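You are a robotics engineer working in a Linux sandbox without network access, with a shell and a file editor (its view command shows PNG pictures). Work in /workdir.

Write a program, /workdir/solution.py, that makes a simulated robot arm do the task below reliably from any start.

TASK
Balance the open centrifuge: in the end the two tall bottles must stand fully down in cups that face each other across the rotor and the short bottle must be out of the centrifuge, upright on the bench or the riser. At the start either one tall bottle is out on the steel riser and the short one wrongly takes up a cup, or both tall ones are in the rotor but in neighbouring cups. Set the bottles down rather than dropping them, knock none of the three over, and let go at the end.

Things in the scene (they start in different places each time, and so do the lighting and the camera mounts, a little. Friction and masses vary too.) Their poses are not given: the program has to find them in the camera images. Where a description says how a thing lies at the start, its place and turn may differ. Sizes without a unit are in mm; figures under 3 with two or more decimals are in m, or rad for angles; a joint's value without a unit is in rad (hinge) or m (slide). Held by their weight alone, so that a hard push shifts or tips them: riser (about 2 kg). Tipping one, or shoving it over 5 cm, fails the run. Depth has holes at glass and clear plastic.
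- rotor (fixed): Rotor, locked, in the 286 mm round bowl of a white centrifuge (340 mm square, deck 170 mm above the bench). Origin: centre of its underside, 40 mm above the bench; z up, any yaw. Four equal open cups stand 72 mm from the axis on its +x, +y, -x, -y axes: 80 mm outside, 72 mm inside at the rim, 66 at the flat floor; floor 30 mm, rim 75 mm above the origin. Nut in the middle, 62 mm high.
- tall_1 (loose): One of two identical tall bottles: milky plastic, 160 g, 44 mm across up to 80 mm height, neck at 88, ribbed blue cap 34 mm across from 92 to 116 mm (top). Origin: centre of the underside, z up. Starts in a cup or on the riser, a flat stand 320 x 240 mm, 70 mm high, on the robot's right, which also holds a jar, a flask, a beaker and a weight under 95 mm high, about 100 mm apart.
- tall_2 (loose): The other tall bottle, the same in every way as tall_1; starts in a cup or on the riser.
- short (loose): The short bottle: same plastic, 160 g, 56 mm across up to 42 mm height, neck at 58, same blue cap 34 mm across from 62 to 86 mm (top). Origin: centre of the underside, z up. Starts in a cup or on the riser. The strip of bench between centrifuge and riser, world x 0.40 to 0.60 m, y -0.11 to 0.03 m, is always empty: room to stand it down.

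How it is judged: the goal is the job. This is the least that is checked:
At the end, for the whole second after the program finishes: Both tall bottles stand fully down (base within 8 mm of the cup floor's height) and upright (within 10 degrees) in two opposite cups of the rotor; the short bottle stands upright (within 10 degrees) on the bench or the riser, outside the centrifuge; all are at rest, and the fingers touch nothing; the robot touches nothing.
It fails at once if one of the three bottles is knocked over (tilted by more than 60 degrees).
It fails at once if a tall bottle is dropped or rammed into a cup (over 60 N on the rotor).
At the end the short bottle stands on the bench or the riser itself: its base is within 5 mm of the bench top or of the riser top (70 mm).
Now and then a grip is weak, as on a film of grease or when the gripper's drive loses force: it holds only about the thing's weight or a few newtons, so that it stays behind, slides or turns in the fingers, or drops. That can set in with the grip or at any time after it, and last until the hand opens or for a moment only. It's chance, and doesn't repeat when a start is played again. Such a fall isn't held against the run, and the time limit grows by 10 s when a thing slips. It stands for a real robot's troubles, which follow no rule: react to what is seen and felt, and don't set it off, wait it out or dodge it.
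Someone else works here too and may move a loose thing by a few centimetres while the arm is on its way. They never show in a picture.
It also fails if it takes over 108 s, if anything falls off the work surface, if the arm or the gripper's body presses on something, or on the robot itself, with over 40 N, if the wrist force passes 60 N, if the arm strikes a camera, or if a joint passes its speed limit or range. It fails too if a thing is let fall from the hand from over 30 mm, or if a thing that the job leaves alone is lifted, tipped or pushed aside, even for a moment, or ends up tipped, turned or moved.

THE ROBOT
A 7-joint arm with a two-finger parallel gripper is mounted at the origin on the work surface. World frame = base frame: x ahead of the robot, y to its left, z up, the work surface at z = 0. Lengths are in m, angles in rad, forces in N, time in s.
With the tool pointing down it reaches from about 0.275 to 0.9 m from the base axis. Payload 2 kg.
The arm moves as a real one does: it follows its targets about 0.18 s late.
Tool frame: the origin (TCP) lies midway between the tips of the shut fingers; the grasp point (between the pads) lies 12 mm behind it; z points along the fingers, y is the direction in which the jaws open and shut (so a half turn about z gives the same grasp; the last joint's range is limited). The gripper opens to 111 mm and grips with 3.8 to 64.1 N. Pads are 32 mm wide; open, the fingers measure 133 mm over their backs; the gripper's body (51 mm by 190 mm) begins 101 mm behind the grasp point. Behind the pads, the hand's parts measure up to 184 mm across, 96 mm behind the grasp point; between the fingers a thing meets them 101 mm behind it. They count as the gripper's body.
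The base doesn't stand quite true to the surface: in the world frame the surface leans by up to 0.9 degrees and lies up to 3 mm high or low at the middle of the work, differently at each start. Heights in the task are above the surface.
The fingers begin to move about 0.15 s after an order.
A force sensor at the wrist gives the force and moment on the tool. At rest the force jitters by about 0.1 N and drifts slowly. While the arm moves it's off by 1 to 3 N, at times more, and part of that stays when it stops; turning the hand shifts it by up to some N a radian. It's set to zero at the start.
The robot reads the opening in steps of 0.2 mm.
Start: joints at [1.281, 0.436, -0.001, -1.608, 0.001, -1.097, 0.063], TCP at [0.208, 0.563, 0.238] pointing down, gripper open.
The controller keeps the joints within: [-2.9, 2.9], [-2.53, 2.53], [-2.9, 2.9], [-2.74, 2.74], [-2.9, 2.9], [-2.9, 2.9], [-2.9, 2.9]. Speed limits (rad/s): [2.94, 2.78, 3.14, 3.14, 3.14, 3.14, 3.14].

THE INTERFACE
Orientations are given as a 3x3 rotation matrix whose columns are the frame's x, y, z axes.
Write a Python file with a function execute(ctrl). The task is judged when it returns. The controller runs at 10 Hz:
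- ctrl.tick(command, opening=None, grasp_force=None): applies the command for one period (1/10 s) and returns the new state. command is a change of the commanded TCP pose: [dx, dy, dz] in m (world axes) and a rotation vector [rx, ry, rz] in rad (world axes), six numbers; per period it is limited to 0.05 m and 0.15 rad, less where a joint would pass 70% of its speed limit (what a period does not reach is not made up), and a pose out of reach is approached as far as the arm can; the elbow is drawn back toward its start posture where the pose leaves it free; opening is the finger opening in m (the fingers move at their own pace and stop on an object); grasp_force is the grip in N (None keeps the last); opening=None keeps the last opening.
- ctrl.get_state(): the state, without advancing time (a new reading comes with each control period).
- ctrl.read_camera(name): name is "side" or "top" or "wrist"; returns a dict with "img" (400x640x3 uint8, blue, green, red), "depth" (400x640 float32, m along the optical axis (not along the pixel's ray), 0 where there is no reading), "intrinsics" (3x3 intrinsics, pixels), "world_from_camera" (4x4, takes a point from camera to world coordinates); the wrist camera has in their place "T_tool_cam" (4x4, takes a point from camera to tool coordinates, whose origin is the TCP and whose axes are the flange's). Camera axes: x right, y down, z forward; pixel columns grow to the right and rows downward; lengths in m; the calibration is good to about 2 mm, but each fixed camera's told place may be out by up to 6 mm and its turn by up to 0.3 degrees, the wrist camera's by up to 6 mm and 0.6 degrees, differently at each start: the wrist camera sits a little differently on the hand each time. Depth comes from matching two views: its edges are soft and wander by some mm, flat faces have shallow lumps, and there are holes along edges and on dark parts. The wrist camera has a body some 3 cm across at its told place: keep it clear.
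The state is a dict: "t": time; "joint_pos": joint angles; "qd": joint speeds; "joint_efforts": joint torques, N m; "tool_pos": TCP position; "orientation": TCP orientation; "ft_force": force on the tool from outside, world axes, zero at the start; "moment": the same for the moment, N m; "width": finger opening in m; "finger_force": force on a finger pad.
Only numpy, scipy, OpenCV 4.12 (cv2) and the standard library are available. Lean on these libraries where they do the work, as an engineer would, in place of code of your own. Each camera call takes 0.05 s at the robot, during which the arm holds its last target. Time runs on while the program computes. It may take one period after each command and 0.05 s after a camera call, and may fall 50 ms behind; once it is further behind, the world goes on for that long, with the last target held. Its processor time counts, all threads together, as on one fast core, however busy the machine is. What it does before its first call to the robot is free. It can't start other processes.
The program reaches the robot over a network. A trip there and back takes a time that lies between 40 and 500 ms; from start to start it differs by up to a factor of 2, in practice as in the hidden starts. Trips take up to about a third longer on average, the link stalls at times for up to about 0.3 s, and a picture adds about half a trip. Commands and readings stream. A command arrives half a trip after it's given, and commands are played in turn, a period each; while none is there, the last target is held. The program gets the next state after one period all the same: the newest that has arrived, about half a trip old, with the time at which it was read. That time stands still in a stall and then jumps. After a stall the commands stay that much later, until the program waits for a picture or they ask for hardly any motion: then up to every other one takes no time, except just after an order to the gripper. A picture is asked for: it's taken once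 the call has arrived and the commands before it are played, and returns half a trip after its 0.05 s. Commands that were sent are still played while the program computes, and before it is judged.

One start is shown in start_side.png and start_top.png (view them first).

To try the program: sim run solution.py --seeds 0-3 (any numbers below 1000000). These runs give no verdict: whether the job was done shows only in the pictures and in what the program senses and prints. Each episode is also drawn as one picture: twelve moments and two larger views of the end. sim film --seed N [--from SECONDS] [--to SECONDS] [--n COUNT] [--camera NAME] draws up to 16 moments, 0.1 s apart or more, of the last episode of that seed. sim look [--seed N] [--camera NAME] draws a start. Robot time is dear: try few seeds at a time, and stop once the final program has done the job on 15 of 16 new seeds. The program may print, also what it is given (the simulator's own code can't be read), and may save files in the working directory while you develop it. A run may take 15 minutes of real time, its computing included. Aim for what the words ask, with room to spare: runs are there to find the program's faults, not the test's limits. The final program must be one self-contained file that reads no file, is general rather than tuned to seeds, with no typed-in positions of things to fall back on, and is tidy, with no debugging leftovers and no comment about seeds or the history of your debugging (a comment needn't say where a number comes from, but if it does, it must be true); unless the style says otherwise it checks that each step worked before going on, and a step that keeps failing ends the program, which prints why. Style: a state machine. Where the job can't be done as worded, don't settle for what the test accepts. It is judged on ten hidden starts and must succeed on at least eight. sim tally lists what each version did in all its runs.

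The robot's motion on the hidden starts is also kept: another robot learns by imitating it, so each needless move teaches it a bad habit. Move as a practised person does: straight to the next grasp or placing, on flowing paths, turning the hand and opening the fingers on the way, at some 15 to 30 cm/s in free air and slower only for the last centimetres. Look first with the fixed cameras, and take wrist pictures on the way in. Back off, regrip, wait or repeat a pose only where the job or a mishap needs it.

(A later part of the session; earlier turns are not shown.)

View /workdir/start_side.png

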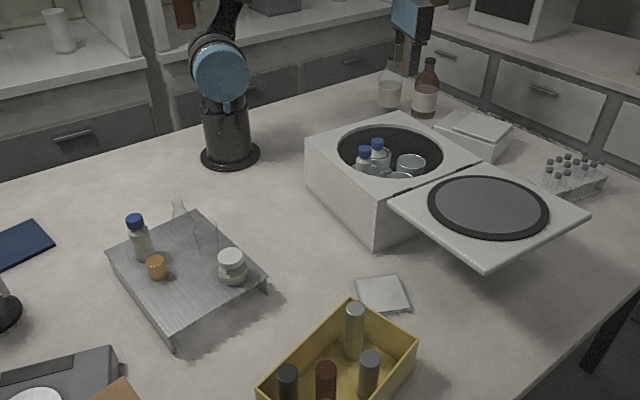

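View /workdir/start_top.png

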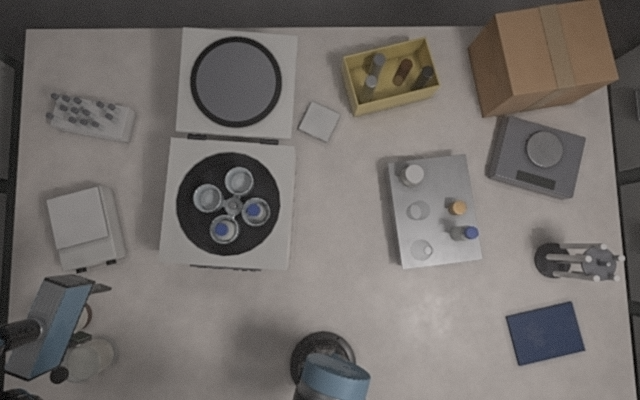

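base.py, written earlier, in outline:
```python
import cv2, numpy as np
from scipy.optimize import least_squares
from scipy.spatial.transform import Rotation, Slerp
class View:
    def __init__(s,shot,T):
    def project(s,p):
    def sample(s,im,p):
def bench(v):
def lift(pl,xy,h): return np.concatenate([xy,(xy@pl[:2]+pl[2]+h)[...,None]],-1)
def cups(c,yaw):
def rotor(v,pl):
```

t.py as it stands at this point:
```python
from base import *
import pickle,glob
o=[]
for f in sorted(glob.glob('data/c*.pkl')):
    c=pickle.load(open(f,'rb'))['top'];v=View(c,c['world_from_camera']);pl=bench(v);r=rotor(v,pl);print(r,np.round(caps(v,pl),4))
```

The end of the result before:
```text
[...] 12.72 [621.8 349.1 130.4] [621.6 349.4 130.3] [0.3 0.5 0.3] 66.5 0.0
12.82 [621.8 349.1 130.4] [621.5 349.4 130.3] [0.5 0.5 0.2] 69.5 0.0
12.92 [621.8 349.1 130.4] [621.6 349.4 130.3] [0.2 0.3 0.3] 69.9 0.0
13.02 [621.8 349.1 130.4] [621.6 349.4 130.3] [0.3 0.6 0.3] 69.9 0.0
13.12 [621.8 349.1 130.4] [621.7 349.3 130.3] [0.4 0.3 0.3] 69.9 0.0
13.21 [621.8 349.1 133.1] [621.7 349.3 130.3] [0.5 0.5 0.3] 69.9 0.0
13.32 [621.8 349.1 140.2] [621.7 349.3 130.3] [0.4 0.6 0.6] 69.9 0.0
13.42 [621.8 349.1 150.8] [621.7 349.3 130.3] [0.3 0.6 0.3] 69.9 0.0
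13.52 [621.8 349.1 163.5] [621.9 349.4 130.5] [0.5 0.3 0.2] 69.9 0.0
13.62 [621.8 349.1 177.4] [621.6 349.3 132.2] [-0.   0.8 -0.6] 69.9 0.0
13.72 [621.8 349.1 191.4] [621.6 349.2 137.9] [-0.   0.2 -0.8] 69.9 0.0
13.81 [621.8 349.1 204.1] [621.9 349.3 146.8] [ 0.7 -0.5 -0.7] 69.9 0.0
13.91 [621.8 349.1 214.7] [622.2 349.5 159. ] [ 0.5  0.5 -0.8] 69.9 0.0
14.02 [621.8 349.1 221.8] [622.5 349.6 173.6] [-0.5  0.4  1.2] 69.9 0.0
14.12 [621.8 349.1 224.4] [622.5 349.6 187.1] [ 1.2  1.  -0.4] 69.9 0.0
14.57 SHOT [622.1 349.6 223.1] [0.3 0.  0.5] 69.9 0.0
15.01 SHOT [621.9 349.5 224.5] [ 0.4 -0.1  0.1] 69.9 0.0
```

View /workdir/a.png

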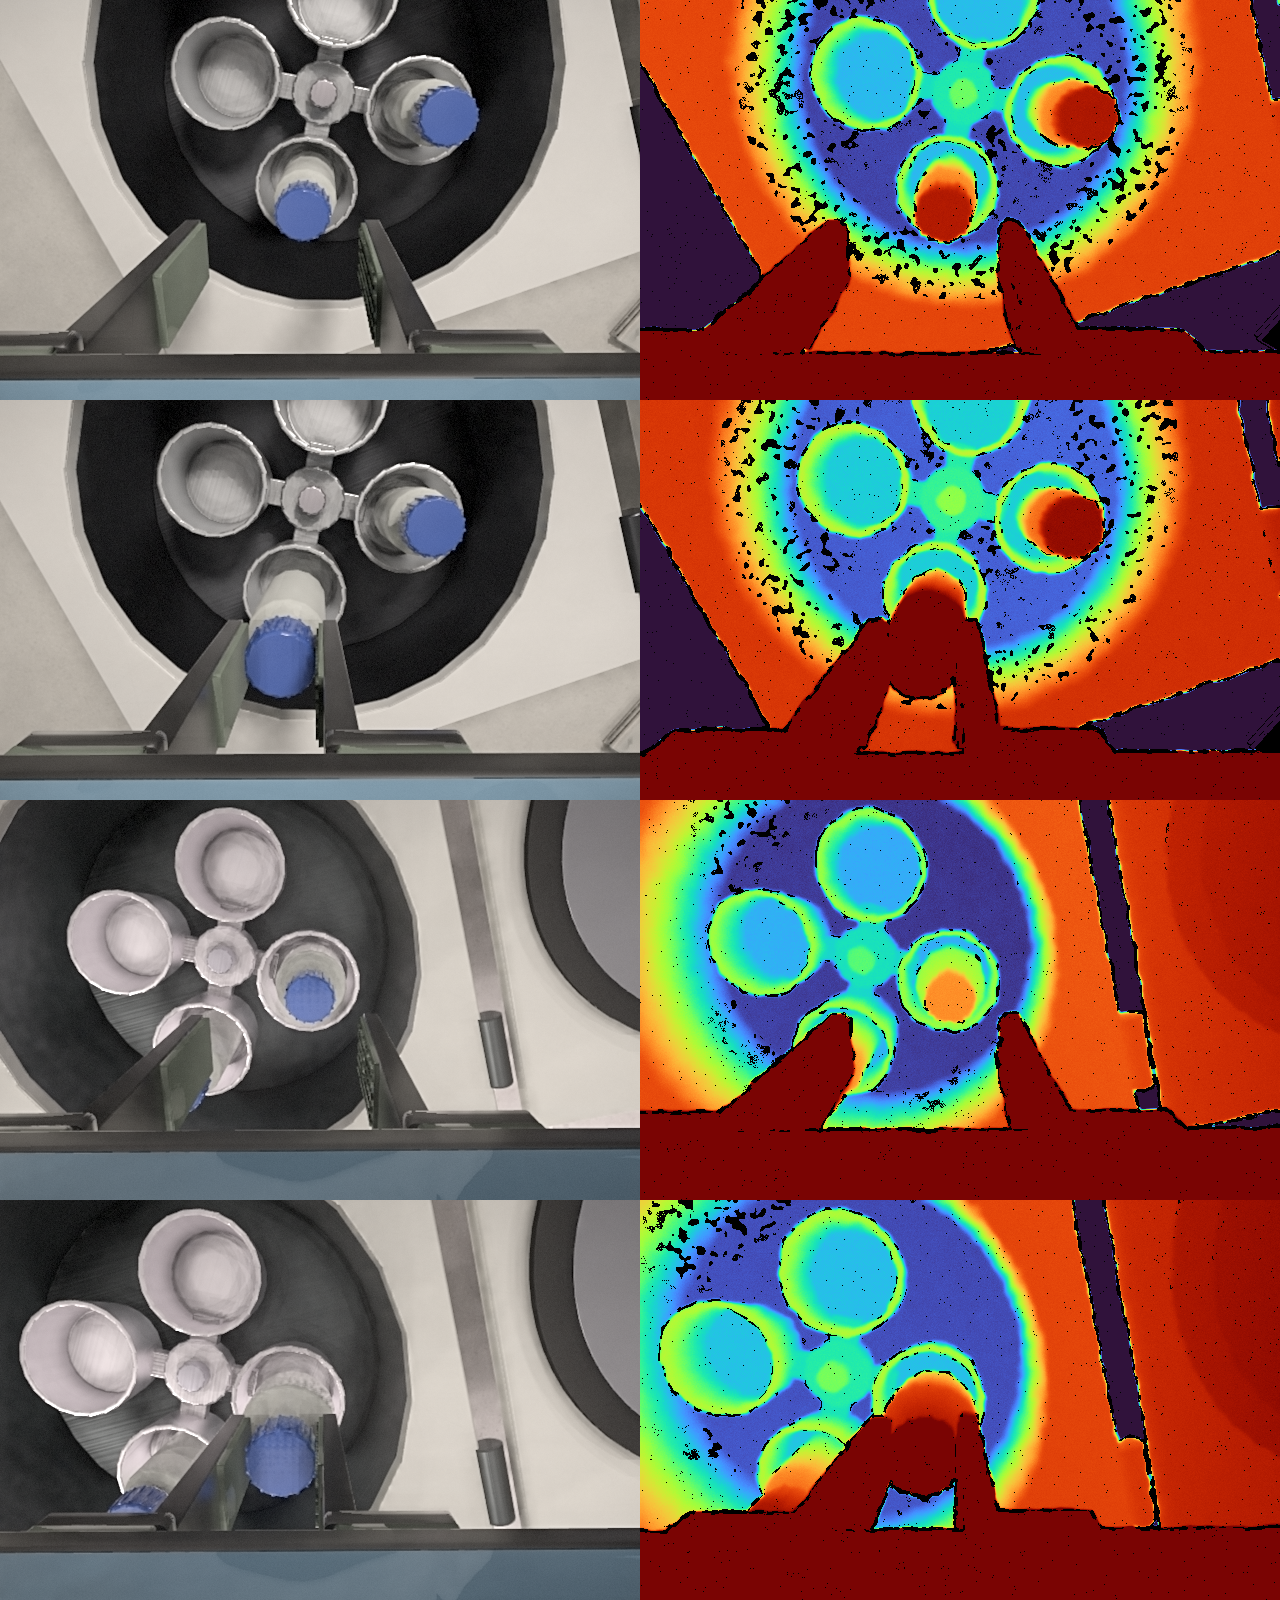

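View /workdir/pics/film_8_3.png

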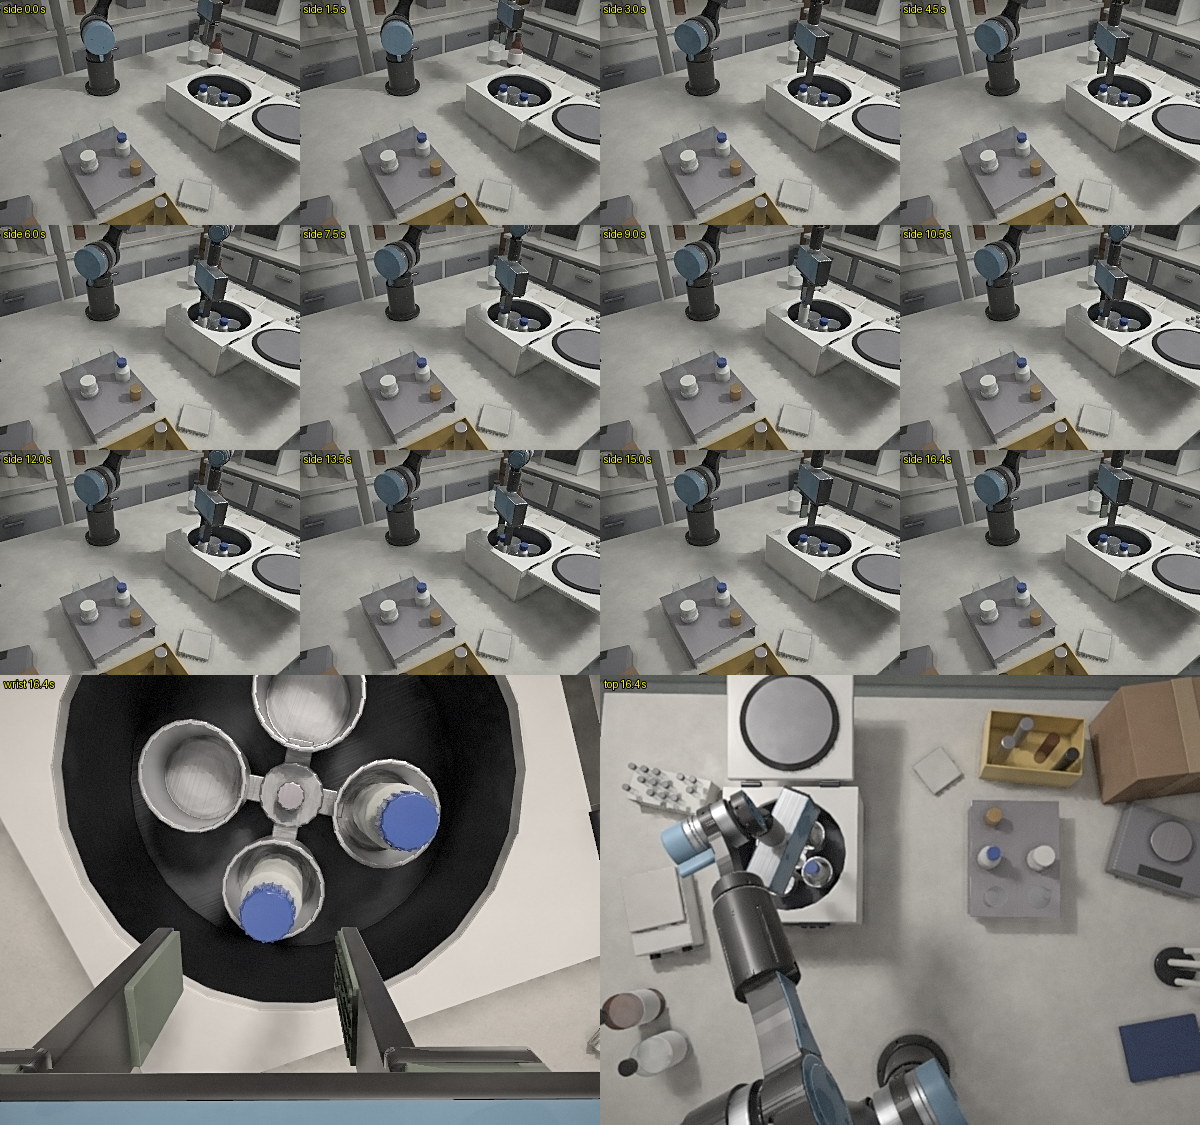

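```bash
cd /workdir; cat > v5.py <<'E'
from base import *
import pickle,glob
np.set_printoptions(precision=1,suppress=True,linewidth=170)
def cal(w,width):
    v=View(w,w['T_tool_cam']);p=v.P[v.ok];p=p[(abs(p[:,0])<.03)&(p[:,2]>-.075)&(p[:,2]<-.012)&(abs(abs(p[:,1])-width/2-.004)<.016)]
    o=[]
    for s in(-1,1):
        q=p[p[:,1]*s>0];r=q[q[:,2]>-.045];pad=np.median(r[abs(r[:,0])<.007,1]);b=(q[:,1]-pad)*s
        front=np.median(r[(r[:,1]-pad)*s>.004,0])
        st=q[(abs(q[:,0]-front+.016)<.010)&(b>.001)&(b<.0025)&(q[:,2]<-.05),2]
        o.append([front,pad-s*width/2,np.median(st),len(st)/1000])
    return np.array(o)
for f in sorted(glob.glob('data/c*.pkl')):
    d=pickle.load(open(f,'rb'));print(cal(d['wrist'],d['s']['width']).ravel()*1000)
for f in sorted(glob.glob('data/p*.pkl')):
    log,shots=pickle.load(open(f,'rb'));print(f)
    c=shots[0][1];v=View(c,c['world_from_camera']);pl=bench(v);rc,yaw,_,_=rotor(v,pl);print(rc*1000,np.degrees(yaw))
    for n,w,s in shots[1:-1]:
        if s['width']>.05: o=cal(w,s['width']);print('cal',o.ravel()*1000);off=o.mean(0)[:3]-[.016,0,-.062]
        T=np.eye(4);T[:3,:3]=s['orientation'];T[:3,3]=s['tool_pos'];X=w['T_tool_cam'].copy();X[:3,3]-=off;v=View(w,T@X)
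        p=v.P[v.ok];h=p[:,2]-p[:,:2]@pl[:2]-pl[2];r=np.linalg.norm(p[:,:2]-rc,axis=1)
        dk=np.median(h[(r>.15)&(r<.168)&(abs(h-.17)<.015)])-.17
        q=p[(abs(h-dk-.113)<.004)&(r<.125)&(r>.03),:2]
        def res(x):
            return np.linalg.norm(q[:,None]-cups(x[:2],x[2]),axis=2).min(1)-.038
        x=least_squares(res,np.r_[rc,yaw],loss='cauchy',f_scale=.002,x_scale=[1,1,14]).x
        fl=[np.median(h[m])-.07 if (m:=(np.linalg.norm(p[:,:2]-c,axis=1)<.028)&(abs(h-.07)<.012)).sum()>30 else np.nan for c in cups(x[:2],x[2])]
        print('  deck %.1f'%(dk*1000),'floors',np.array(fl)*1000,'rotor',x[:2]*1000,'%.1f'%np.degrees(x[2]),len(q),np.median(abs(res(x)))*1000)
        hsv=cv2.cvtColor(v.img,cv2.COLOR_BGR2HSV)
        m=cv2.inRange(hsv,(103,70,30),(128,255,255));k,l,st,ce=cv2.connectedComponentsWithStats(m)
        for i in range(1,k):
            q2=v.P[(l==i)&v.ok]
            if len(q2)<200:continue
            t=np.percentile(q2[:,2],70);q2=q2[abs(q2[:,2]-t)<.003];c=q2.mean(0);q3=q2[np.linalg.norm(q2-c,axis=1)<.012]
            if len(q3)<30: print('    other',st[i],np.median(hsv[l==i],0));continue
            n_=np.linalg.svd(q3-q3.mean(0),full_matrices=False)[2][2];n_*=np.sign(n_[2])
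            print('    cap',c*1000,'h %.1f'%((np.median(q3[:,2])-c[:2]@pl[:2]-pl[2])*1000),'tool',(c-T[:3,3])@T[:3,:3]*1000,'tilt',np.degrees(n_[:2]),st[i,4],np.median(hsv[l==i],0))
E
python3 v5.py
```

```text
[ 11.4   2.8 -60.1 270.   11.4   2.2 -66.2 686. ]
[ 12.    3.3 -66.  467.   12.9   2.8 -63.5 318. ]
[ 15.5   1.3 -64.9 466.   15.7   1.3 -64.  357. ]
[ 12.6  -2.5 -64.4 440.   13.5  -2.9 -63.7 452. ]
[ 16.2   1.9 -57.9 365.   17.3   1.1 -57.8 361. ]
[ 20.4   2.9 -62.3 395.   19.3   2.5 -62.1 551. ]
data/p1799218758743307192.pkl
[559. 314.] 51.0
cal [ 15.5   1.3 -64.4 374.   15.9   0.8 -63.3 240. ]
  deck -1.7 floors [-1.6 -1.2 -0.6 -1.1] rotor [567.9 320.3] 59.2 4033 1.2975797114911023
    cap [629.  285.  187.5] h 184.0 tool [62.3 90.5 44.6] tilt [-1.4 -0.5] 2937 [113. 123. 167.]
    cap [531.5 259.8 186.5] h 184.4 tool [ 4.7  8.  45.7] tilt [-0.5 -0.4] 2553 [113. 119. 169.]
cal [ 15.7   1.4 -64.3 346.   15.8   0.5 -62.7 216. ]
  deck -0.6 floors [-0.8 -0.3  0.2 -0.1] rotor [563.7 323.4] 59.0 3939 1.24338329680556
    cap [624.3 287.7 188.6] h 185.1 tool [63.4 83.8 43.7] tilt [-1.  -0.3] 2889 [113. 122. 168.]
    cap [526.5 263.  187.4] h 185.4 tool [ 6.4  0.6 44.9] tilt [-0.4 -0.1] 2585 [113. 118. 170.]
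cal [ 15.7   1.3 -65.5 452.   15.9   0.9 -63.4 250. ]
  deck -1.4 floors [-1.5 -1.1 -0.5 -0.9] rotor [563.3 324. ] 59.0 3927 1.2954600894696382
    cap [623.9 288.3 187.8] h 184.4 tool [64.2 82.8 44.4] tilt [-0.2 -0.4] 2907 [113. 122. 168.]
    cap [526.2 263.6 186.6] h 184.6 tool [ 7.1 -0.3 45.6] tilt [-1.2 -0.5] 2587 [113. 117. 170.]
  deck 3.6 floors [3.5 4.  4.  3.9] rotor [563.  323.9] 59.1 3784 1.211686211129409
    cap [623.7 288.5 192.8] h 189.4 tool [57.  81.6 40.3] tilt [-0.2  0.5] 2931 [113. 124. 167.]
    cap [527.4 264.1 250.5] h 248.6 tool [  0.8  -0.3 -17.5] tilt [-0.4 -1. ] 4667 [113. 123. 158.]
  deck -1.1 floors [-1.2 -0.8 -0.6 -0.6] rotor [563.3 324.2] 59.0 3706 1.2165801300192367
    cap [623.9 288.7 188.2] h 184.8 tool [57.4 81.9 45.5] tilt [-0.4  0.5] 2818 [113. 124. 167.]
    cap [527.2 264.1 251.2] h 249.2 tool [  0.8  -0.3 -17.5] tilt [-0.3 -0.8] 4671 [113. 123. 157.]
cal [ 15.9   1.3 -64.6 349.   15.5   1.1 -63.5 257. ]
  deck 6.0 floors [5.9 6.4 6.8 6.3] rotor [562.7 324. ] 59.1 3400 1.2085385422415176
    cap [623.6 288.3 195.3] h 191.8 tool [56.7 81.5 61.9] tilt [0.4 0.9] 2429 [113. 123. 167.]
    cap [525.8 263.8 194. ] h 192.1 tool [-0.2 -1.7 63. ] tilt [-0.2  0.3] 2239 [113. 117. 170.]
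data/p1799218762572785741.pkl
[553. 383.] 57.00000000000001
cal [ 16.4   1.7 -57.9 324.   17.3   1.3 -58.1 338. ]
  deck 6.6 floors [7.1 7.2 9.3 8.5] rotor [565.3 386.1] 57.6 5804 1.6698607344488894
    cap [626.8 346.  158.4] h 163.0 tool [ 5.5 10.9 68.9] tilt [1.  0.8] 1792 [113. 100. 179.]
cal [ 16.5   1.8 -58.  351.   17.3   1.3 -58.8 380. ]
  deck 6.4 floors [6.7 6.7 7.8 8.2] rotor [559.  388.5] 57.5 6019 1.5974565221896289
    cap [620.2 348.3 158.1] h 162.6 tool [ 5.2  2.1 69.5] tilt [-0.1  0.6] 1779 [113. 101. 180.]
cal [ 16.7   1.7 -57.9 363.   17.5   1.3 -58.6 372. ]
  deck 7.0 floors [7.2 7.2 8.1 8.3] rotor [558.8 388.9] 57.6 6135 1.5706833647257805
    cap [620.  348.4 158.6] h 163.1 tool [ 5.5  1.3 68.9] tilt [ 0.4 -0.1] 1792 [113. 101. 180.]
  deck 11.7 floors [11.5 11.5  nan 11.5] rotor [558.7 388.6] 57.6 6051 1.2916729745745954
    cap [621.7 349.9 222.3] h 226.8 tool [  0.3  -0.6 -23.6] tilt [0.7 0.4] 4306 [113.  96. 154.]
    cap [528.4 342.5 193.2] h 196.6 tool [-39.  -85.5   5.4] tilt [22.5 45.8] 449 [114.  89. 116.]
    cap [689.7 352.4 338. ] h 343.1 tool [  26.2   62.5 -139.3] tilt [-19.4 -53.7] 1496 [103.  71. 110.]
  deck 7.2 floors [7.4 7.5 8.4 7.8] rotor [559.1 388.7] 57.6 5731 1.2572829265688132
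    cap [621.5 349.8 223. ] h 227.5 tool [  0.2  -0.6 -23.6] tilt [0.6 0.9] 4288 [113.  96. 154.]
    cap [528.3 341.3 189.1] h 192.6 tool [-40.  -85.   10.4] tilt [ 9.4 23.4] 748 [114.  83. 125.]
    cap [690.  352.2 338.3] h 343.4 tool [  26.2   62.9 -138.9] tilt [-19.  -53.9] 1117 [103.  71. 111.]
cal [ 16.7   1.8 -58.2 395.   17.5   1.1 -57.5 293. ]
  deck 14.2 floors [nan nan nan nan] rotor [558.5 388.9] 57.6 6446 1.5030380455232293
    cap [621.3 348.7 166. ] h 170.5 tool [-1.2 -0.4 57.2] tilt [ 0.5 -0.5] 1916 [113.  98. 183.]
```

```bash
cd /workdir; cat > solution.py <<'E'
"""Balance the centrifuge: two tall bottles in opposite cups, the short one out.

A state machine (class Job) moves one bottle at a time, held by its cap from above.
The fixed cameras give the layout; the wrist camera, corrected against the fingers,
refines each grasp and each placing; the wrist force confirms the set-down.
Lengths are in metres; "heights" are measured from the bench.
"""
from dataclasses import dataclass

import cv2
import numpy as np
from scipy.optimize import least_squares
from scipy.spatial.transform import Rotation

cv2.setNumThreads(1)

# The scene, as described in the task.
DECK, BOWL_RADIUS = 0.170, 0.143
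CUP_FLOOR, CUP_RIM, CUP_ORBIT, RIM_RADIUS = 0.070, 0.115, 0.072, 0.038
RISER = 0.070
CAP_RADIUS, CAP_LENGTH = 0.017, 0.024
LENGTH = {"tall": 0.116, "short": 0.086}
SKYLINE = CUP_FLOOR + LENGTH["tall"]
STRIP_X, STRIP_Y = (0.40, 0.60), (-0.11, 0.03)

# The hand, in the tool frame.
PAD_HALF_WIDTH, PAD_LENGTH = 0.016, 0.061
# Jaws along world x: the gripper's body then lies lengthwise over the free strip.
HAND_DOWN = np.array([[0.0, 1.0, 0.0], [1.0, 0.0, 0.0], [0.0, 0.0, -1.0]])

# The way of working.
PERIOD = 0.1
SPEED, NEAR_SPEED, ACCEL, TURN_SPEED = 0.27, 0.12, 0.6, 0.9
OPENING, GRIP_FORCE, GRIP_DEPTH = 0.075, 14.0, 0.025
HOVER, CLEARANCE = 0.045, 0.028
TOUCH_FORCE, BUMP_FORCE = 2.2, 9.0
MAX_TRIES = 5
UP = np.array([0.0, 0.0, 1.0])


class Failure(Exception):
    """A step cannot be done; the message says why."""


def unit(v):
    return v / np.linalg.norm(v)


def apart(a, b):
    """Horizontal distance between points."""
    return np.linalg.norm(a[..., :2] - b[..., :2], axis=-1)


def angle(a, b):
    """Angle between two unit vectors, in degrees."""
    return np.degrees(np.arccos(np.clip(a @ b, -1.0, 1.0)))


# ---------------------------------------------------------------- perception

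class View:
    """A picture with its points in the frame that `pose` leads to."""

    def __init__(self, shot, pose):
        self.img, self.K, self.pose = shot["img"], shot["intrinsics"], pose
        self.depth = shot["depth"]
        self.valid = self.depth > 0
        grid = cv2.convertMaps(*np.mgrid[:self.depth.shape[0], :self.depth.shape[1]]
                               .astype(np.float32)[::-1], cv2.CV_32FC2)[0]
        to_frame = pose[:3, :3] @ np.linalg.inv(self.K)
        rays = cv2.transform(grid, to_frame)
        self.points = rays * self.depth[..., None] + pose[:3, 3].astype(np.float32)
        self.cloud = self.points[self.valid]

    def sample(self, image, points):
        """Values of `image` where a 2-D grid of points is seen."""
        seen = (points - self.pose[:3, 3]) @ self.pose[:3, :3] @ self.K.T
        pixels = (seen[..., :2] / seen[..., 2:]).astype(np.float32)
        return cv2.remap(image.astype(np.float32), pixels, None, cv2.INTER_LINEAR)

    def caps(self):
        """The blue patches that have the size of a bottle cap."""
        hsv = cv2.cvtColor(self.img, cv2.COLOR_BGR2HSV)
        blue = cv2.inRange(hsv, (107, 65, 30), (122, 255, 255))
        count, labels, stats, _ = cv2.connectedComponentsWithStats(blue)
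        found = []
        for i in np.flatnonzero(stats[1:, cv2.CC_STAT_AREA] >= 25) + 1:
            x, y, w, h, area = stats[i]
            box = np.s_[y:y + h, x:x + w]
            mask = (labels[box] == i) & self.valid[box]
            if mask.sum() < 12:
                continue
            pixel = np.median(self.depth[box][mask]) / self.K[0, 0]
            if 0.25 < area * pixel ** 2 / (np.pi * CAP_RADIUS ** 2) < 2.2:
                found.append(Cap(self.points[box][mask].astype(float), pixel))
        return found


class Cap:
    """A cap's top face: centre, normal, and the share of it that is in sight."""

    def __init__(self, points, pixel):
        self.points = points
        face = points[abs(points[:, 2] - np.percentile(points[:, 2], 75)) < 0.005]
        self.top, self.axis = face.mean(axis=0), UP
        if pixel < 0.0012:  # only a close view resolves the face
            for _ in range(3):
                core = face[np.linalg.norm(face - self.top, axis=1) < 0.012]
                if len(core) < 20:
                    break
                normal = np.linalg.svd(core - core.mean(axis=0), full_matrices=False)[2][2]
                self.axis = normal * np.sign(normal[2])
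                offset = (points - core.mean(axis=0)) @ self.axis
                face = points[abs(offset) < 0.003]
                self.top = face.mean(axis=0) - self.axis * offset[abs(offset) < 0.003].mean()
        self.visible = len(face) * pixel ** 2 / (np.pi * CAP_RADIUS ** 2)


class Bench:
    """The bench plane, fitted to a fixed camera's view."""

    def __init__(self, view):
        p = view.cloud[::11]
        p = p[(abs(p[:, 2]) < 0.03) & (np.hypot(p[:, 0], p[:, 1]) < 0.9)]
        terms = np.c_[p[:, :2], np.ones(len(p))]
        keep = np.ones(len(p), bool)
        for tolerance in (0.012, 0.006, 0.004, 0.004):
            fit = np.linalg.lstsq(terms[keep], p[keep, 2], rcond=None)[0]
            keep = abs(terms @ fit - p[:, 2]) < tolerance
        self.slope, self.level = fit[:2], fit[2]

    def height(self, points):
        return points[..., 2] - points[..., :2] @ self.slope - self.level

    def at(self, places, height):
        """The points that lie `height` above the bench at `places`."""
        xy = places[..., :2]
        return np.concatenate([xy, (xy @ self.slope + self.level + height)[..., None]], -1)


def cup_centres(pose):
    """The four cups, in order around the axis, for rotor poses (x, y, yaw)."""
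    turn = pose[..., 2:] + np.arange(4) * np.pi / 2
    return pose[..., None, :2] + CUP_ORBIT * np.stack([np.cos(turn), np.sin(turn)], -1)


def find_rotor(view, bench):
    """Rotor pose from above: the round hole in the deck, then four bright rims in it."""
    cell = 0.003
    origin = np.array([0.1, -0.7])
    grid = origin + cell * np.moveaxis(np.mgrid[:300, :467], 0, -1)

    def edge_score(image, height, radius, band):
        """How much greater `image` is just inside a circle than just outside it."""
        reach = int((radius + band) / cell) + 1
        r = cell * np.hypot(*np.mgrid[-reach:reach + 1, -reach:reach + 1]) - radius
        inner, outer = (r < 0) & (r > -band), (r >= 0) & (r < band)
        return cv2.filter2D(view.sample(image, bench.at(grid, height)), -1,
                            inner / inner.sum() - outer / outer.sum())

    deck = view.valid & (abs(bench.height(view.points) - DECK) < 0.012)
    bowl = -edge_score(deck, DECK, BOWL_RADIUS, 0.022)
    if bowl.max() < 0.5:
        return None
    centre = grid[np.unravel_index(bowl.argmax(), bowl.shape)]
    rims = edge_score(cv2.cvtColor(view.img, cv2.COLOR_BGR2GRAY), CUP_RIM, 0.040, 0.008)
    poses = np.mgrid[-0.015:0.0151:cell, -0.015:0.0151:cell, 0:np.pi / 2:0.03].reshape(3, -1).T
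    poses[:, :2] += centre
    i, j = np.rint((cup_centres(poses) - origin) / cell).astype(int).T
    return poses[rims[i, j].sum(axis=0).argmax()]


def fit_rotor(rim_points, guess):
    """Rotor pose that puts the four rims on the given points."""
    def misfit(pose):
        return apart(rim_points[:, None], cup_centres(pose)).min(axis=1) - RIM_RADIUS

    return least_squares(misfit, guess, loss="cauchy", f_scale=0.003, x_scale=[1, 1, 14],
                         max_nfev=15, xtol=1e-4).x


def camera_offset(shot, width):
    """Error of the wrist camera's told place, from where it sees the open fingers."""
    p = View(shot, shot["T_tool_cam"]).cloud
    p = p[(abs(p[:, 0]) < 0.03) & (p[:, 2] > -0.075) & (p[:, 2] < -0.012)]
    offsets = []
    for side in (-1, 1):
        finger = p[abs(p[:, 1] * side - width / 2 - 0.004) < 0.016]
        along_pad = finger[:, 2] > -0.045
        middle = abs(finger[:, 0]) < 0.007
        if (along_pad & middle).sum() < 30:
            return None
        face = np.median(finger[along_pad & middle, 1])
        behind = (finger[:, 1] - face) * side
        edge = np.median(finger[along_pad & (behind > 0.004), 0])
        heel = np.percentile(finger[middle & (behind < 0.001), 2], 2)
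        offsets.append([edge - PAD_HALF_WIDTH, face - side * width / 2, heel + PAD_LENGTH])
    offset = np.mean(offsets, axis=0)
    return offset if np.linalg.norm(offset) < 0.012 else None


# -------------------------------------------------------------------- motion

def rounded(corners, blend=0.08):
    """A dense path along the corners, with each inner one rounded off."""
    kept = [corners[0]]
    for corner in corners[1:]:
        if np.linalg.norm(corner - kept[-1]) > 1e-4:
            kept.append(corner)
    legs = np.diff(kept, axis=0)
    room = np.linalg.norm(legs, axis=1)
    room[1:-1] /= 2
    t = np.linspace(0, 1, 25)[:, None]
    path = [kept[0]]
    for i in range(1, len(kept) - 1):
        before = unit(legs[i - 1]) * min(blend, room[i - 1] * 0.98)
        after = unit(legs[i]) * min(blend, room[i] * 0.98)
        path.extend(kept[i] - (1 - t) ** 2 * before + t ** 2 * after)
    return np.array(path + [kept[-1]])


def timed(path, speed, slow_end, least_time):
    """One point per period along the path; the last `slow_end` of it is taken slowly."""
    run = np.r_[0, np.cumsum(np.linalg.norm(np.diff(path, axis=0), axis=1))]
    if run[-1] < 1e-4:
        return np.repeat(path[-1:], max(1, int(np.ceil(least_time / PERIOD))), axis=0)
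    s, ds = np.linspace(0, run[-1], int(run[-1] / 0.002) + 4, retstep=True)
    dense = np.stack([np.interp(s, run, axis) for axis in path.T], -1)
    bend = np.linalg.norm(np.gradient(np.gradient(dense, ds, axis=0), ds, axis=0), axis=1)
    v = np.minimum(speed, np.sqrt(1.5 * ACCEL / np.maximum(bend, 1e-6)))
    v = np.where(s > s[-1] - slow_end, np.minimum(v, 0.04), v)
    v[[0, -1]] = 0
    v = np.sqrt((v ** 2 + 2 * ACCEL * abs(s[:, None] - s)).min(axis=1))
    clock = np.r_[0, np.cumsum(2 * ds / (v[1:] + v[:-1]))]
    steps = int(np.ceil(max(clock[-1], least_time) / PERIOD))
    along = np.interp(np.linspace(0, clock[-1], steps + 1)[1:], clock, s)
    return np.stack([np.interp(along, s, axis) for axis in dense.T], -1)


class Arm:
    """Keeps the commanded pose and streams smooth moves."""

    def __init__(self, ctrl):
        self.ctrl = ctrl
        self.state = ctrl.get_state()
        self.pos = self.state["tool_pos"].copy()
        self.rot = self.state["orientation"].copy()
        self.velocity = np.zeros(3)
        self.camera_offset = None

    def step(self, pos=None, rot=None, opening=None):
        pos = self.pos if pos is None else pos
        rot = self.rot if rot is None else rot
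        turn = Rotation.from_matrix(rot @ self.rot.T).as_rotvec()
        self.state = self.ctrl.tick(np.r_[pos - self.pos, turn], opening=opening,
                                    grasp_force=None if opening is None else GRIP_FORCE)
        self.velocity = (pos - self.pos) / PERIOD
        self.pos, self.rot = pos, rot

    def move(self, corners, rot=None, speed=SPEED, slow_end=0.0, opening=None, stop=None):
        """Follow the corners, turning to `rot` on the way. False if `stop` cut it short."""
        start = self.rot
        turn = Rotation.from_matrix((start if rot is None else rot) @ start.T).as_rotvec()
        points = timed(rounded([self.pos, *corners]), speed, slow_end,
                       1.5 * np.linalg.norm(turn) / TURN_SPEED)
        for i, point in enumerate(points):
            u = (i + 1) / len(points)
            part = Rotation.from_rotvec(turn * u * u * (3 - 2 * u)).as_matrix()
            self.step(point, part @ start, opening if i == 0 else None)
            if stop is not None and stop():
                return False
        return True

    def brake(self):
        while np.linalg.norm(self.velocity) > 0.03:
            self.step(self.pos + 0.5 * self.velocity * PERIOD)

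    def wait_for(self, condition, seconds):
        for _ in range(round(seconds / PERIOD)):
            if condition():
                return True
            self.step()
        return condition()

    def look(self, camera):
        """A view in world coordinates; for the wrist camera the arm comes to rest first."""
        if camera != "wrist":
            shot = self.ctrl.read_camera(camera)
            self.state = self.ctrl.get_state()
            return View(shot, shot["world_from_camera"])
        for _ in range(3):
            self.step()
        shot = self.ctrl.read_camera(camera)
        self.state = self.ctrl.get_state()
        if np.linalg.norm(self.state["tool_pos"] - self.pos) > 0.005:
            self.wait_for(lambda: abs(self.state["qd"]).max() < 0.01, 1.5)
            shot = self.ctrl.read_camera(camera)
            self.state = self.ctrl.get_state()
            self.pos, self.rot = self.state["tool_pos"].copy(), self.state["orientation"].copy()
        if self.camera_offset is None and self.state["width"] > 0.06:
            self.camera_offset = camera_offset(shot, self.state["width"])
        tool = np.eye(4)
        tool[:3, :3], tool[:3, 3] = self.state["orientation"], self.state["tool_pos"]
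        mount = shot["T_tool_cam"].copy()
        if self.camera_offset is not None:
            mount[:3, 3] -= self.camera_offset
        return View(shot, tool @ mount)

    @property
    def push(self):
        """Upward force on the tool."""
        return self.state["ft_force"][2]

    def empty(self):
        """With the fingers ordered shut: nothing is between them."""
        return self.state["width"] < 0.022


# ----------------------------------------------------------------------- job

@dataclass(eq=False)
class Bottle:
    kind: str
    top: np.ndarray         # centre of the cap's top, where it was last known to be
    checked: bool = True    # seen standing there since it was last handled


class Job:
    """Each state is a method that returns the next state, or None at the end."""

    def __init__(self, ctrl):
        self.arm = Arm(ctrl)
        self.bench = self.rotor = None
        self.rim_points = np.empty((0, 2))
        self.bottles = []
        self.bottle = None      # the one being moved
        self.goal_cup = None    # where it goes; None for the free strip
        self.tries = {}

    def run(self):
        state = self.survey
        while state is not None:
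            state = state()

    def retry(self, state, reason):
        """Go to `state` after a mishap, unless the same mishap keeps coming back."""
        self.tries[reason] = self.tries.get(reason, 0) + 1
        if self.tries[reason] >= MAX_TRIES:
            raise Failure(f"{reason} ({MAX_TRIES} times)")
        print(f"{self.arm.state['t']:.1f} s: {reason}")
        return state

    # What is known of the scene

    def cup_of(self, bottle):
        """Index of the cup that the bottle is in, or None."""
        distance = apart(cup_centres(self.rotor), bottle.top)
        return int(distance.argmin()) if distance.min() < 0.035 else None

    def in_bowl(self, point):
        return apart(point, self.rotor) < BOWL_RADIUS

    def others(self):
        return [b for b in self.bottles if b is not self.bottle]

    def skyline(self):
        """Height of the highest thing that the hand may have to pass over."""
        return max(SKYLINE, *(self.bench.height(b.top) for b in self.others()))

    def goal(self):
        """Where the underside of the bottle in hand is to stand."""
        if self.goal_cup is not None:
            return self.bench.at(cup_centres(self.rotor)[self.goal_cup], CUP_FLOOR)
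        x = np.clip(self.bottle.top[0], STRIP_X[0] + 0.05, STRIP_X[1] - 0.05)
        return self.bench.at(np.array([x, np.mean(STRIP_Y)]), 0.0)

    def own_cap(self, view, within):
        """The cap nearest to where the current bottle was, leaving out the other two."""
        caps = [c for c in view.caps()
                if apart(c.top, self.bottle.top) < within
                and 0.025 < self.bench.height(c.top) < DECK + 0.15
                and all(np.linalg.norm(c.top - b.top) > 0.045 for b in self.others())]
        return min(caps, key=lambda c: apart(c.top, self.bottle.top), default=None)

    def look_close(self):
        """A wrist view; what it shows of the centrifuge refines the bench and rotor."""
        view = self.arm.look("wrist")
        p = view.cloud[::3]
        radius, height = apart(p, self.rotor), self.bench.height(p)
        deck = (abs(radius - 0.158) < 0.010) & (abs(height - DECK) < 0.018)
        if deck.sum() > 500:
            error = np.median(height[deck]) - DECK
            self.bench.level += error
            rim = (abs(height - error - CUP_RIM + 0.002) < 0.004) & (abs(radius - 0.078) < 0.048)
            for bottle in self.bottles:
                rim &= apart(p, bottle.top) > 0.030
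            if rim.sum() > 150:
                self.rim_points = np.r_[self.rim_points[-1500:], p[rim, :2][::2]]
                self.rotor = fit_rotor(self.rim_points, self.rotor)
        return view

    def level_near(self, view, point, radius):
        """World z of the flat surface around `point`, as the view shows it."""
        p = view.cloud
        p = p[(apart(p, point) < radius) & (abs(p[:, 2] - point[2]) < 0.015)]
        return np.median(p[:, 2]) if len(p) > 100 else point[2]

    def over(self, end, height):
        """Corners of a path that rises to `height`, crosses over and comes down to `end`."""
        here = self.arm.pos
        if apart(here, end) < 0.04 and here[2] > end[2] - 0.01:
            return [end]
        first, second = self.bench.at(here, height), self.bench.at(end, height)
        return [c for c, z in ((first, here[2]), (second, end[2])) if c[2] > z + 0.005] + [end]

    # The states

    def survey(self):
        """Find the bench, the rotor and the three bottles with the fixed cameras."""
        top = self.arm.look("top")
        self.bench = Bench(top)
        self.rotor = find_rotor(top, self.bench)
        if self.rotor is None:
            return self.retry(self.survey, "the centrifuge is not in sight")
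        self.bottles = []
        for camera in ("top", "side"):
            for cap in (top if camera == "top" else self.arm.look(camera)).caps():
                for kind, length in LENGTH.items():
                    if (abs(self.bench.height(cap.top) - RISER - length) < 0.015
                            and np.hypot(*cap.top[:2]) < 0.95
                            and all(apart(cap.top, b.top) > 0.05 for b in self.bottles)):
                        self.bottles.append(Bottle(kind, cap.top))
            if sorted(b.kind for b in self.bottles) == ["short", "tall", "tall"]:
                return self.plan
        return self.retry(self.survey, "two tall bottles and a short one are not in sight")

    def plan(self):
        """Choose the next bottle and its place: the short one out first, then a tall one."""
        short = next(b for b in self.bottles if b.kind == "short")
        talls = [b for b in self.bottles if b.kind == "tall"]
        too_high = self.bench.height(short.top) > RISER + LENGTH["short"] + 0.015
        if self.in_bowl(short.top) or too_high:
            self.bottle, self.goal_cup = short, None
            return self.reach
        stay, move = sorted(talls, key=lambda b: (self.cup_of(b) is None, not b.checked,
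                                                  -apart(b.top, self.arm.pos)))
        if self.cup_of(stay) is None:
            raise Failure("neither tall bottle is in a cup")
        self.bottle, self.goal_cup = move, (self.cup_of(stay) + 2) % 4
        return self.inspect if self.cup_of(move) == self.goal_cup else self.reach

    def reach(self):
        """Fly to just above the bottle and see exactly where its cap is."""
        hover = self.bottle.top + HOVER * UP
        self.arm.move(self.over(hover, self.skyline() + HOVER - 0.005), HAND_DOWN, opening=OPENING)
        cap = self.own_cap(self.look_close(), 0.09)
        if cap is None:
            return self.retry(self.search, "the bottle is not where it was")
        shift = apart(cap.top, self.bottle.top)
        self.bottle.top = cap.top
        if shift > 0.045 or (cap.visible < 0.75 and shift > 0.008):
            return self.retry(self.reach, "the bottle has moved")
        return self.grasp

    def grasp(self):
        """Come down around the cap and close on it."""
        arm, top = self.arm, self.bottle.top
        rest = arm.push
        if not arm.move([top + 0.02 * UP, top - GRIP_DEPTH * UP], speed=NEAR_SPEED, slow_end=0.008,
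                        stop=lambda: arm.push - rest > BUMP_FORCE):
            arm.move([arm.state["tool_pos"] + HOVER * UP])
            return self.retry(self.reach, "the fingers met something on the way down")
        arm.step()
        arm.step(opening=0.0)
        arm.wait_for(lambda: arm.empty() or (arm.state["finger_force"] > 2.0
                                             and arm.state["width"] < 0.04), 2.0)
        self.bottle.checked = False
        if abs(arm.state["width"] - 2 * CAP_RADIUS) > 0.006:
            self.let_go()
            arm.move([top + HOVER * UP])
            return self.retry(self.reach, "the fingers did not close on the cap")
        return self.carry

    def carry(self):
        """Lift the bottle and bring it above its place, minding that it stays in the hand."""
        arm, goal = self.arm, self.goal()
        hang = LENGTH[self.bottle.kind] - GRIP_DEPTH
        lip = 0.0 if self.goal_cup is None else CUP_RIM
        end = self.bench.at(goal, lip + CLEARANCE + hang)
        next_door = (self.goal_cup is not None and self.cup_of(self.bottle) is not None
                     and apart(goal, self.bottle.top) < 1.75 * CUP_ORBIT)
        clear = CUP_RIM + 0.015 if next_door else self.skyline()
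        lift = self.bench.at(arm.pos, clear + CLEARANCE + hang)
        lift[2] = max(lift[2], arm.pos[2] + CLEARANCE)
        if not arm.move([lift, np.r_[end[:2], self.bench.at(end, self.bench.height(lift))[2]], end],
                        stop=arm.empty):
            return self.lost
        return self.set_down

    def set_down(self):
        """See how the bottle hangs over its place, then lower it until it stands."""
        arm = self.arm
        view = self.look_close()
        if arm.empty():
            return self.lost
        tool = arm.state["tool_pos"]
        caps = [c for c in view.caps() if np.linalg.norm(c.top - tool - 0.015 * UP) < 0.035]
        top, axis = (caps[0].top, caps[0].axis) if caps else (tool + GRIP_DEPTH * UP, UP)
        turn = np.eye(3)
        if angle(axis, UP) > 4.0:
            turn = Rotation.align_vectors([UP], [axis])[0].as_matrix()
        goal = self.goal()
        goal[2] = self.level_near(view, goal, 0.06 if self.goal_cup is None else 0.028)
        standing = goal + LENGTH[self.bottle.kind] * UP
        end = standing - turn @ (top - tool)
        hanging = arm.push
        print(f"DBG place {arm.state['t']:.1f} inhand {(top-tool)*1000} tilt {angle(axis,UP):.1f} goal {goal*1000} h {self.bench.height(goal)*1000:.1f} end {end*1000} rotor {self.rotor}")

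        def trouble():
            return arm.empty() or arm.push - hanging > BUMP_FORCE

        if angle(axis, UP) > 4.0:
            arm.move([np.r_[end[:2], arm.pos[2]]], turn @ arm.rot, speed=NEAR_SPEED, stop=arm.empty)
        arm.move([np.r_[end[:2], arm.pos[2] - 0.012], end - 0.0005 * UP], speed=NEAR_SPEED,
                 slow_end=0.010, stop=trouble)
        # The target stays close under the measured place, which bounds the force on a late link.
        for _ in range(35):
            z = arm.state["tool_pos"][2]
            touched = z < end[2] + 0.004 and arm.push - hanging > TOUCH_FORCE
            if touched or trouble() or z < end[2] - 0.008:
                break
            arm.step(np.r_[arm.pos[:2], min(arm.pos[2], max(arm.pos[2] - 0.0006, z - 0.002))])
        print(f"DBG touch {arm.state['t']:.1f} {touched} dz {(z-end[2])*1000:.1f} f {arm.push-hanging:.1f}")
        if arm.empty():
            self.bottle.top = standing
            return self.lost
        if z > end[2] + 0.008:
            arm.move([np.r_[end[:2], z + CLEARANCE]], speed=NEAR_SPEED)
            return self.retry(self.set_down, "the bottle met something above its place")
        if not touched:
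            return self.retry(self.set_down, "the bottle has not touched down")
        self.bottle.top = standing
        return self.release

    def let_go(self):
        self.arm.step(opening=OPENING)
        if not self.arm.wait_for(lambda: self.arm.state["width"] > 0.045, 2.5):
            raise Failure("the fingers do not open")

    def release(self):
        """Open the fingers; the next move starts straight up, clear of the cap."""
        self.let_go()
        return self.plan

    def lost(self):
        """The fingers have shut on nothing: the bottle stayed behind or fell."""
        left_behind = apart(self.arm.state["tool_pos"], self.bottle.top) < 0.03
        self.arm.brake()
        return self.retry(self.reach if left_behind else self.search, "the bottle slipped out")

    def search(self):
        """Look for the current bottle with every camera."""
        self.arm.step(opening=OPENING)
        for camera in ("wrist", "side", "top"):
            cap = self.own_cap(self.arm.look(camera), 1.0)
            if cap is not None:
                print("DBG found", camera, cap.top, self.bench.height(cap.top))
                self.bottle.top = cap.top
                return self.plan
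        raise Failure("the bottle cannot be found")

    def inspect(self):
        """Rise clear and see that each bottle that was handled stands as it should."""
        arm = self.arm
        arm.move([np.r_[arm.pos[:2], max(arm.pos[2], self.bench.at(arm.pos, SKYLINE + HOVER)[2])]])
        for camera in ("wrist", "side", "top"):
            if all(b.checked for b in self.bottles):
                break
            for cap in arm.look(camera).caps():
                for bottle in self.bottles:
                    off = cap.top - bottle.top
                    if not bottle.checked and np.linalg.norm(off) < .05: print("DBG insp", camera, bottle.kind, off*1000, angle(cap.axis, UP), cap.visible)
                    if camera == "wrist":
                        good = (np.hypot(*off[:2]) < 0.02 and abs(off[2]) < 0.005
                                and angle(cap.axis, UP) < 7.0)
                    else:
                        good = np.hypot(*off[:2]) < 0.06 and abs(off[2]) < 0.018
                    bottle.checked |= bool(good)
        for bottle in self.bottles:
            if not bottle.checked:
                self.bottle = bottle
                return self.retry(self.search, f"the {bottle.kind} bottle is not as it was set down")
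        print(f"{arm.state['t']:.1f} s: the centrifuge is balanced")
        return None


def execute(ctrl):
    try:
        Job(ctrl).run()
    except Failure as failure:
        print(f"Stopped: {failure}")
E
cat > dbg.py <<'E'
import sys,pickle,time,traceback,importlib.util
import numpy as np
np.set_printoptions(precision=3,suppress=True,linewidth=170)
sp=importlib.util.spec_from_file_location('sol','/workdir/solution.py');sol=importlib.util.module_from_spec(sp);sys.modules['sol']=sol;sp.loader.exec_module(sol)
class Rec:
    def __init__(s,c): s.c=c;s.log=[];s.shots=[]
    def get_state(s): return s.c.get_state()
    def tick(s,cmd,**k):
        st=s.c.tick(cmd,**k);s.log.append((np.array(cmd),k,st));return st
    def read_camera(s,n):
        r=s.c.read_camera(n);s.shots.append((n,r,s.c.get_state()));return r
def execute(ctrl):
    r=Rec(ctrl);j=sol.Job(r);st=j.survey;tr=[]
    try:
        while st is not None:
            n=st.__name__;t0=j.arm.state['t'];b=None if j.bottle is None else j.bottle.top.copy()
            st=st();tr.append(f'{n}@{t0:.1f}')
            if n=='survey':print('rotor',j.rotor,[(b.kind,b.top) for b in j.bottles])
            if n=='reach':print('reach shift',(j.bottle.top-b)*1000,'cam',None if j.arm.camera_offset is None else j.arm.camera_offset*1000,'rotor',j.rotor)
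    except Exception: traceback.print_exc(file=sys.stdout)
    print(' '.join(tr));f=f'/workdir/data/r{time.time_ns()//1000000%10**9}.pkl';print(f)
    pickle.dump((r.log,r.shots),open(f,'wb'))
E
cat > t.py <<'E'
from solution import *
import pickle,glob,time
np.set_printoptions(precision=4,suppress=True)
for f in sorted(glob.glob('data/c*.pkl')):
    d=pickle.load(open(f,'rb'));c=d['top'];t=time.time();v=View(c,c['world_from_camera']);b=Bench(v);r=find_rotor(v,b);cs=v.caps();print(r,np.degrees(r[2]),time.time()-t,[round(b.height(c.top),3) for c in cs],camera_offset(d['wrist'],.111)*1000)
    c=d['side'];print('   side',[round(b.height(c.top),3) for c in View(c,c['world_from_camera']).caps()])
for f in sorted(glob.glob('data/p*.pkl')):
    for n,w,s in pickle.load(open(f,'rb'))[1][1:-1]:
        T=np.eye(4);T[:3,:3]=s['orientation'];T[:3,3]=s['tool_pos'];t=time.time();v=View(w,T@w['T_tool_cam'])
        print([(c.top,round(angle(c.axis,UP),1),round(c.visible,2)) for c in v.caps()],time.time()-t, camera_offset(w,s['width']))
E
python3 t.py
```

```text
[0.499 0.197 0.24 ] 13.750987083139757 0.04527783393859863 [np.float64(0.185), np.float64(0.156), np.float64(0.186)] [-4.6143  2.4852  0.2347]
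   side [np.float64(0.178), np.float64(0.18), np.float64(0.152)]
[0.622 0.236 1.32 ] 75.63042895726866 0.036864280700683594 [np.float64(0.184), np.float64(0.154), np.float64(0.182)] [-3.512   3.0677 -2.7627]
   side [np.float64(0.174), np.float64(0.174), np.float64(0.15)]
[0.565 0.32  1.05 ] 60.160568488736445 0.04395914077758789 [np.float64(0.184), np.float64(0.154), np.float64(0.184)] [-0.3965  1.2853 -2.4933]
   side [np.float64(0.171), np.float64(0.176), np.float64(0.146)]
[0.475 0.197 1.08 ] 61.879441874128915 0.036160945892333984 [np.float64(0.186), np.float64(0.185), np.float64(0.155)] [-2.928  -2.737  -1.6304]
   side [np.float64(0.154), np.float64(0.189), np.float64(0.193)]
[0.556 0.389 0.99 ] 56.7228217179515 0.034461021423339844 [np.float64(0.185), np.float64(0.155), np.float64(0.185)] [0.7789 1.5065 0.4765]
   side [np.float64(0.188), np.float64(0.161), np.float64(0.188)]
[0.484 0.356 0.21 ] 12.032113697747288 0.03894448280334473 [np.float64(0.154), np.float64(0.184), np.float64(0.186)] [3.8643 2.7316 0.8839]
   side [np.float64(0.187), np.float64(0.157), np.float64(0.191)]
[(array([0.6297, 0.2843, 0.1895]), np.float64(1.5), np.float64(0.89)), (array([0.5324, 0.2591, 0.1885]), np.float64(0.7), np.float64(0.84))] 0.019881248474121094 [-0.0003  0.001  -0.0023]
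[(array([0.6251, 0.2872, 0.1902]), np.float64(1.1), np.float64(0.87)), (array([0.5274, 0.2624, 0.189 ]), np.float64(0.4), np.float64(0.84))] 0.01628589630126953 [-0.0002  0.001  -0.002 ]
[(array([0.6248, 0.2877, 0.1904]), np.float64(0.4), np.float64(0.87)), (array([0.5271, 0.2629, 0.1892]), np.float64(1.2), np.float64(0.84))] 0.011653423309326172 [-0.0002  0.0011 -0.0024]
[(array([0.6246, 0.288 , 0.1954]), np.float64(0.5), np.float64(0.9)), (array([0.5283, 0.2635, 0.2532]), np.float64(1.0), np.float64(0.85))] 0.012427568435668945 None
[(array([0.6248, 0.2881, 0.1908]), np.float64(0.6), np.float64(0.89)), (array([0.5281, 0.2635, 0.2538]), np.float64(0.8), np.float64(0.85))] 0.012114763259887695 None
[(array([0.6246, 0.2876, 0.1975]), np.float64(0.9), np.float64(0.87)), (array([0.5268, 0.2631, 0.1963]), np.float64(0.4), np.float64(0.81))] 0.010735511779785156 [-0.0003  0.0012 -0.0026]
[(array([0.6286, 0.3464, 0.1546]), np.float64(1.3), np.float64(0.83))] 0.01202082633972168 [0.0009 0.0015 0.0032]
[(array([0.6219, 0.3487, 0.1547]), np.float64(0.6), np.float64(0.81))] 0.009888172149658203 [0.0009 0.0015 0.0032]
[(array([0.6218, 0.349 , 0.155 ]), np.float64(0.5), np.float64(0.82))] 0.009827136993408203 [0.0011 0.0015 0.003 ]
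[(array([0.6234, 0.3505, 0.2187]), np.float64(0.8), np.float64(0.84))] 0.010833501815795898 None
[(array([0.6232, 0.3504, 0.2194]), np.float64(1.1), np.float64(0.83)), (array([0.5304, 0.3422, 0.1842]), np.float64(53.2), np.float64(0.22))] 0.013840913772583008 None
[(array([0.623 , 0.3492, 0.162 ]), np.float64(0.7), np.float64(0.82))] 0.010487079620361328 [ 0.0011  0.0014 -0.0016]
```

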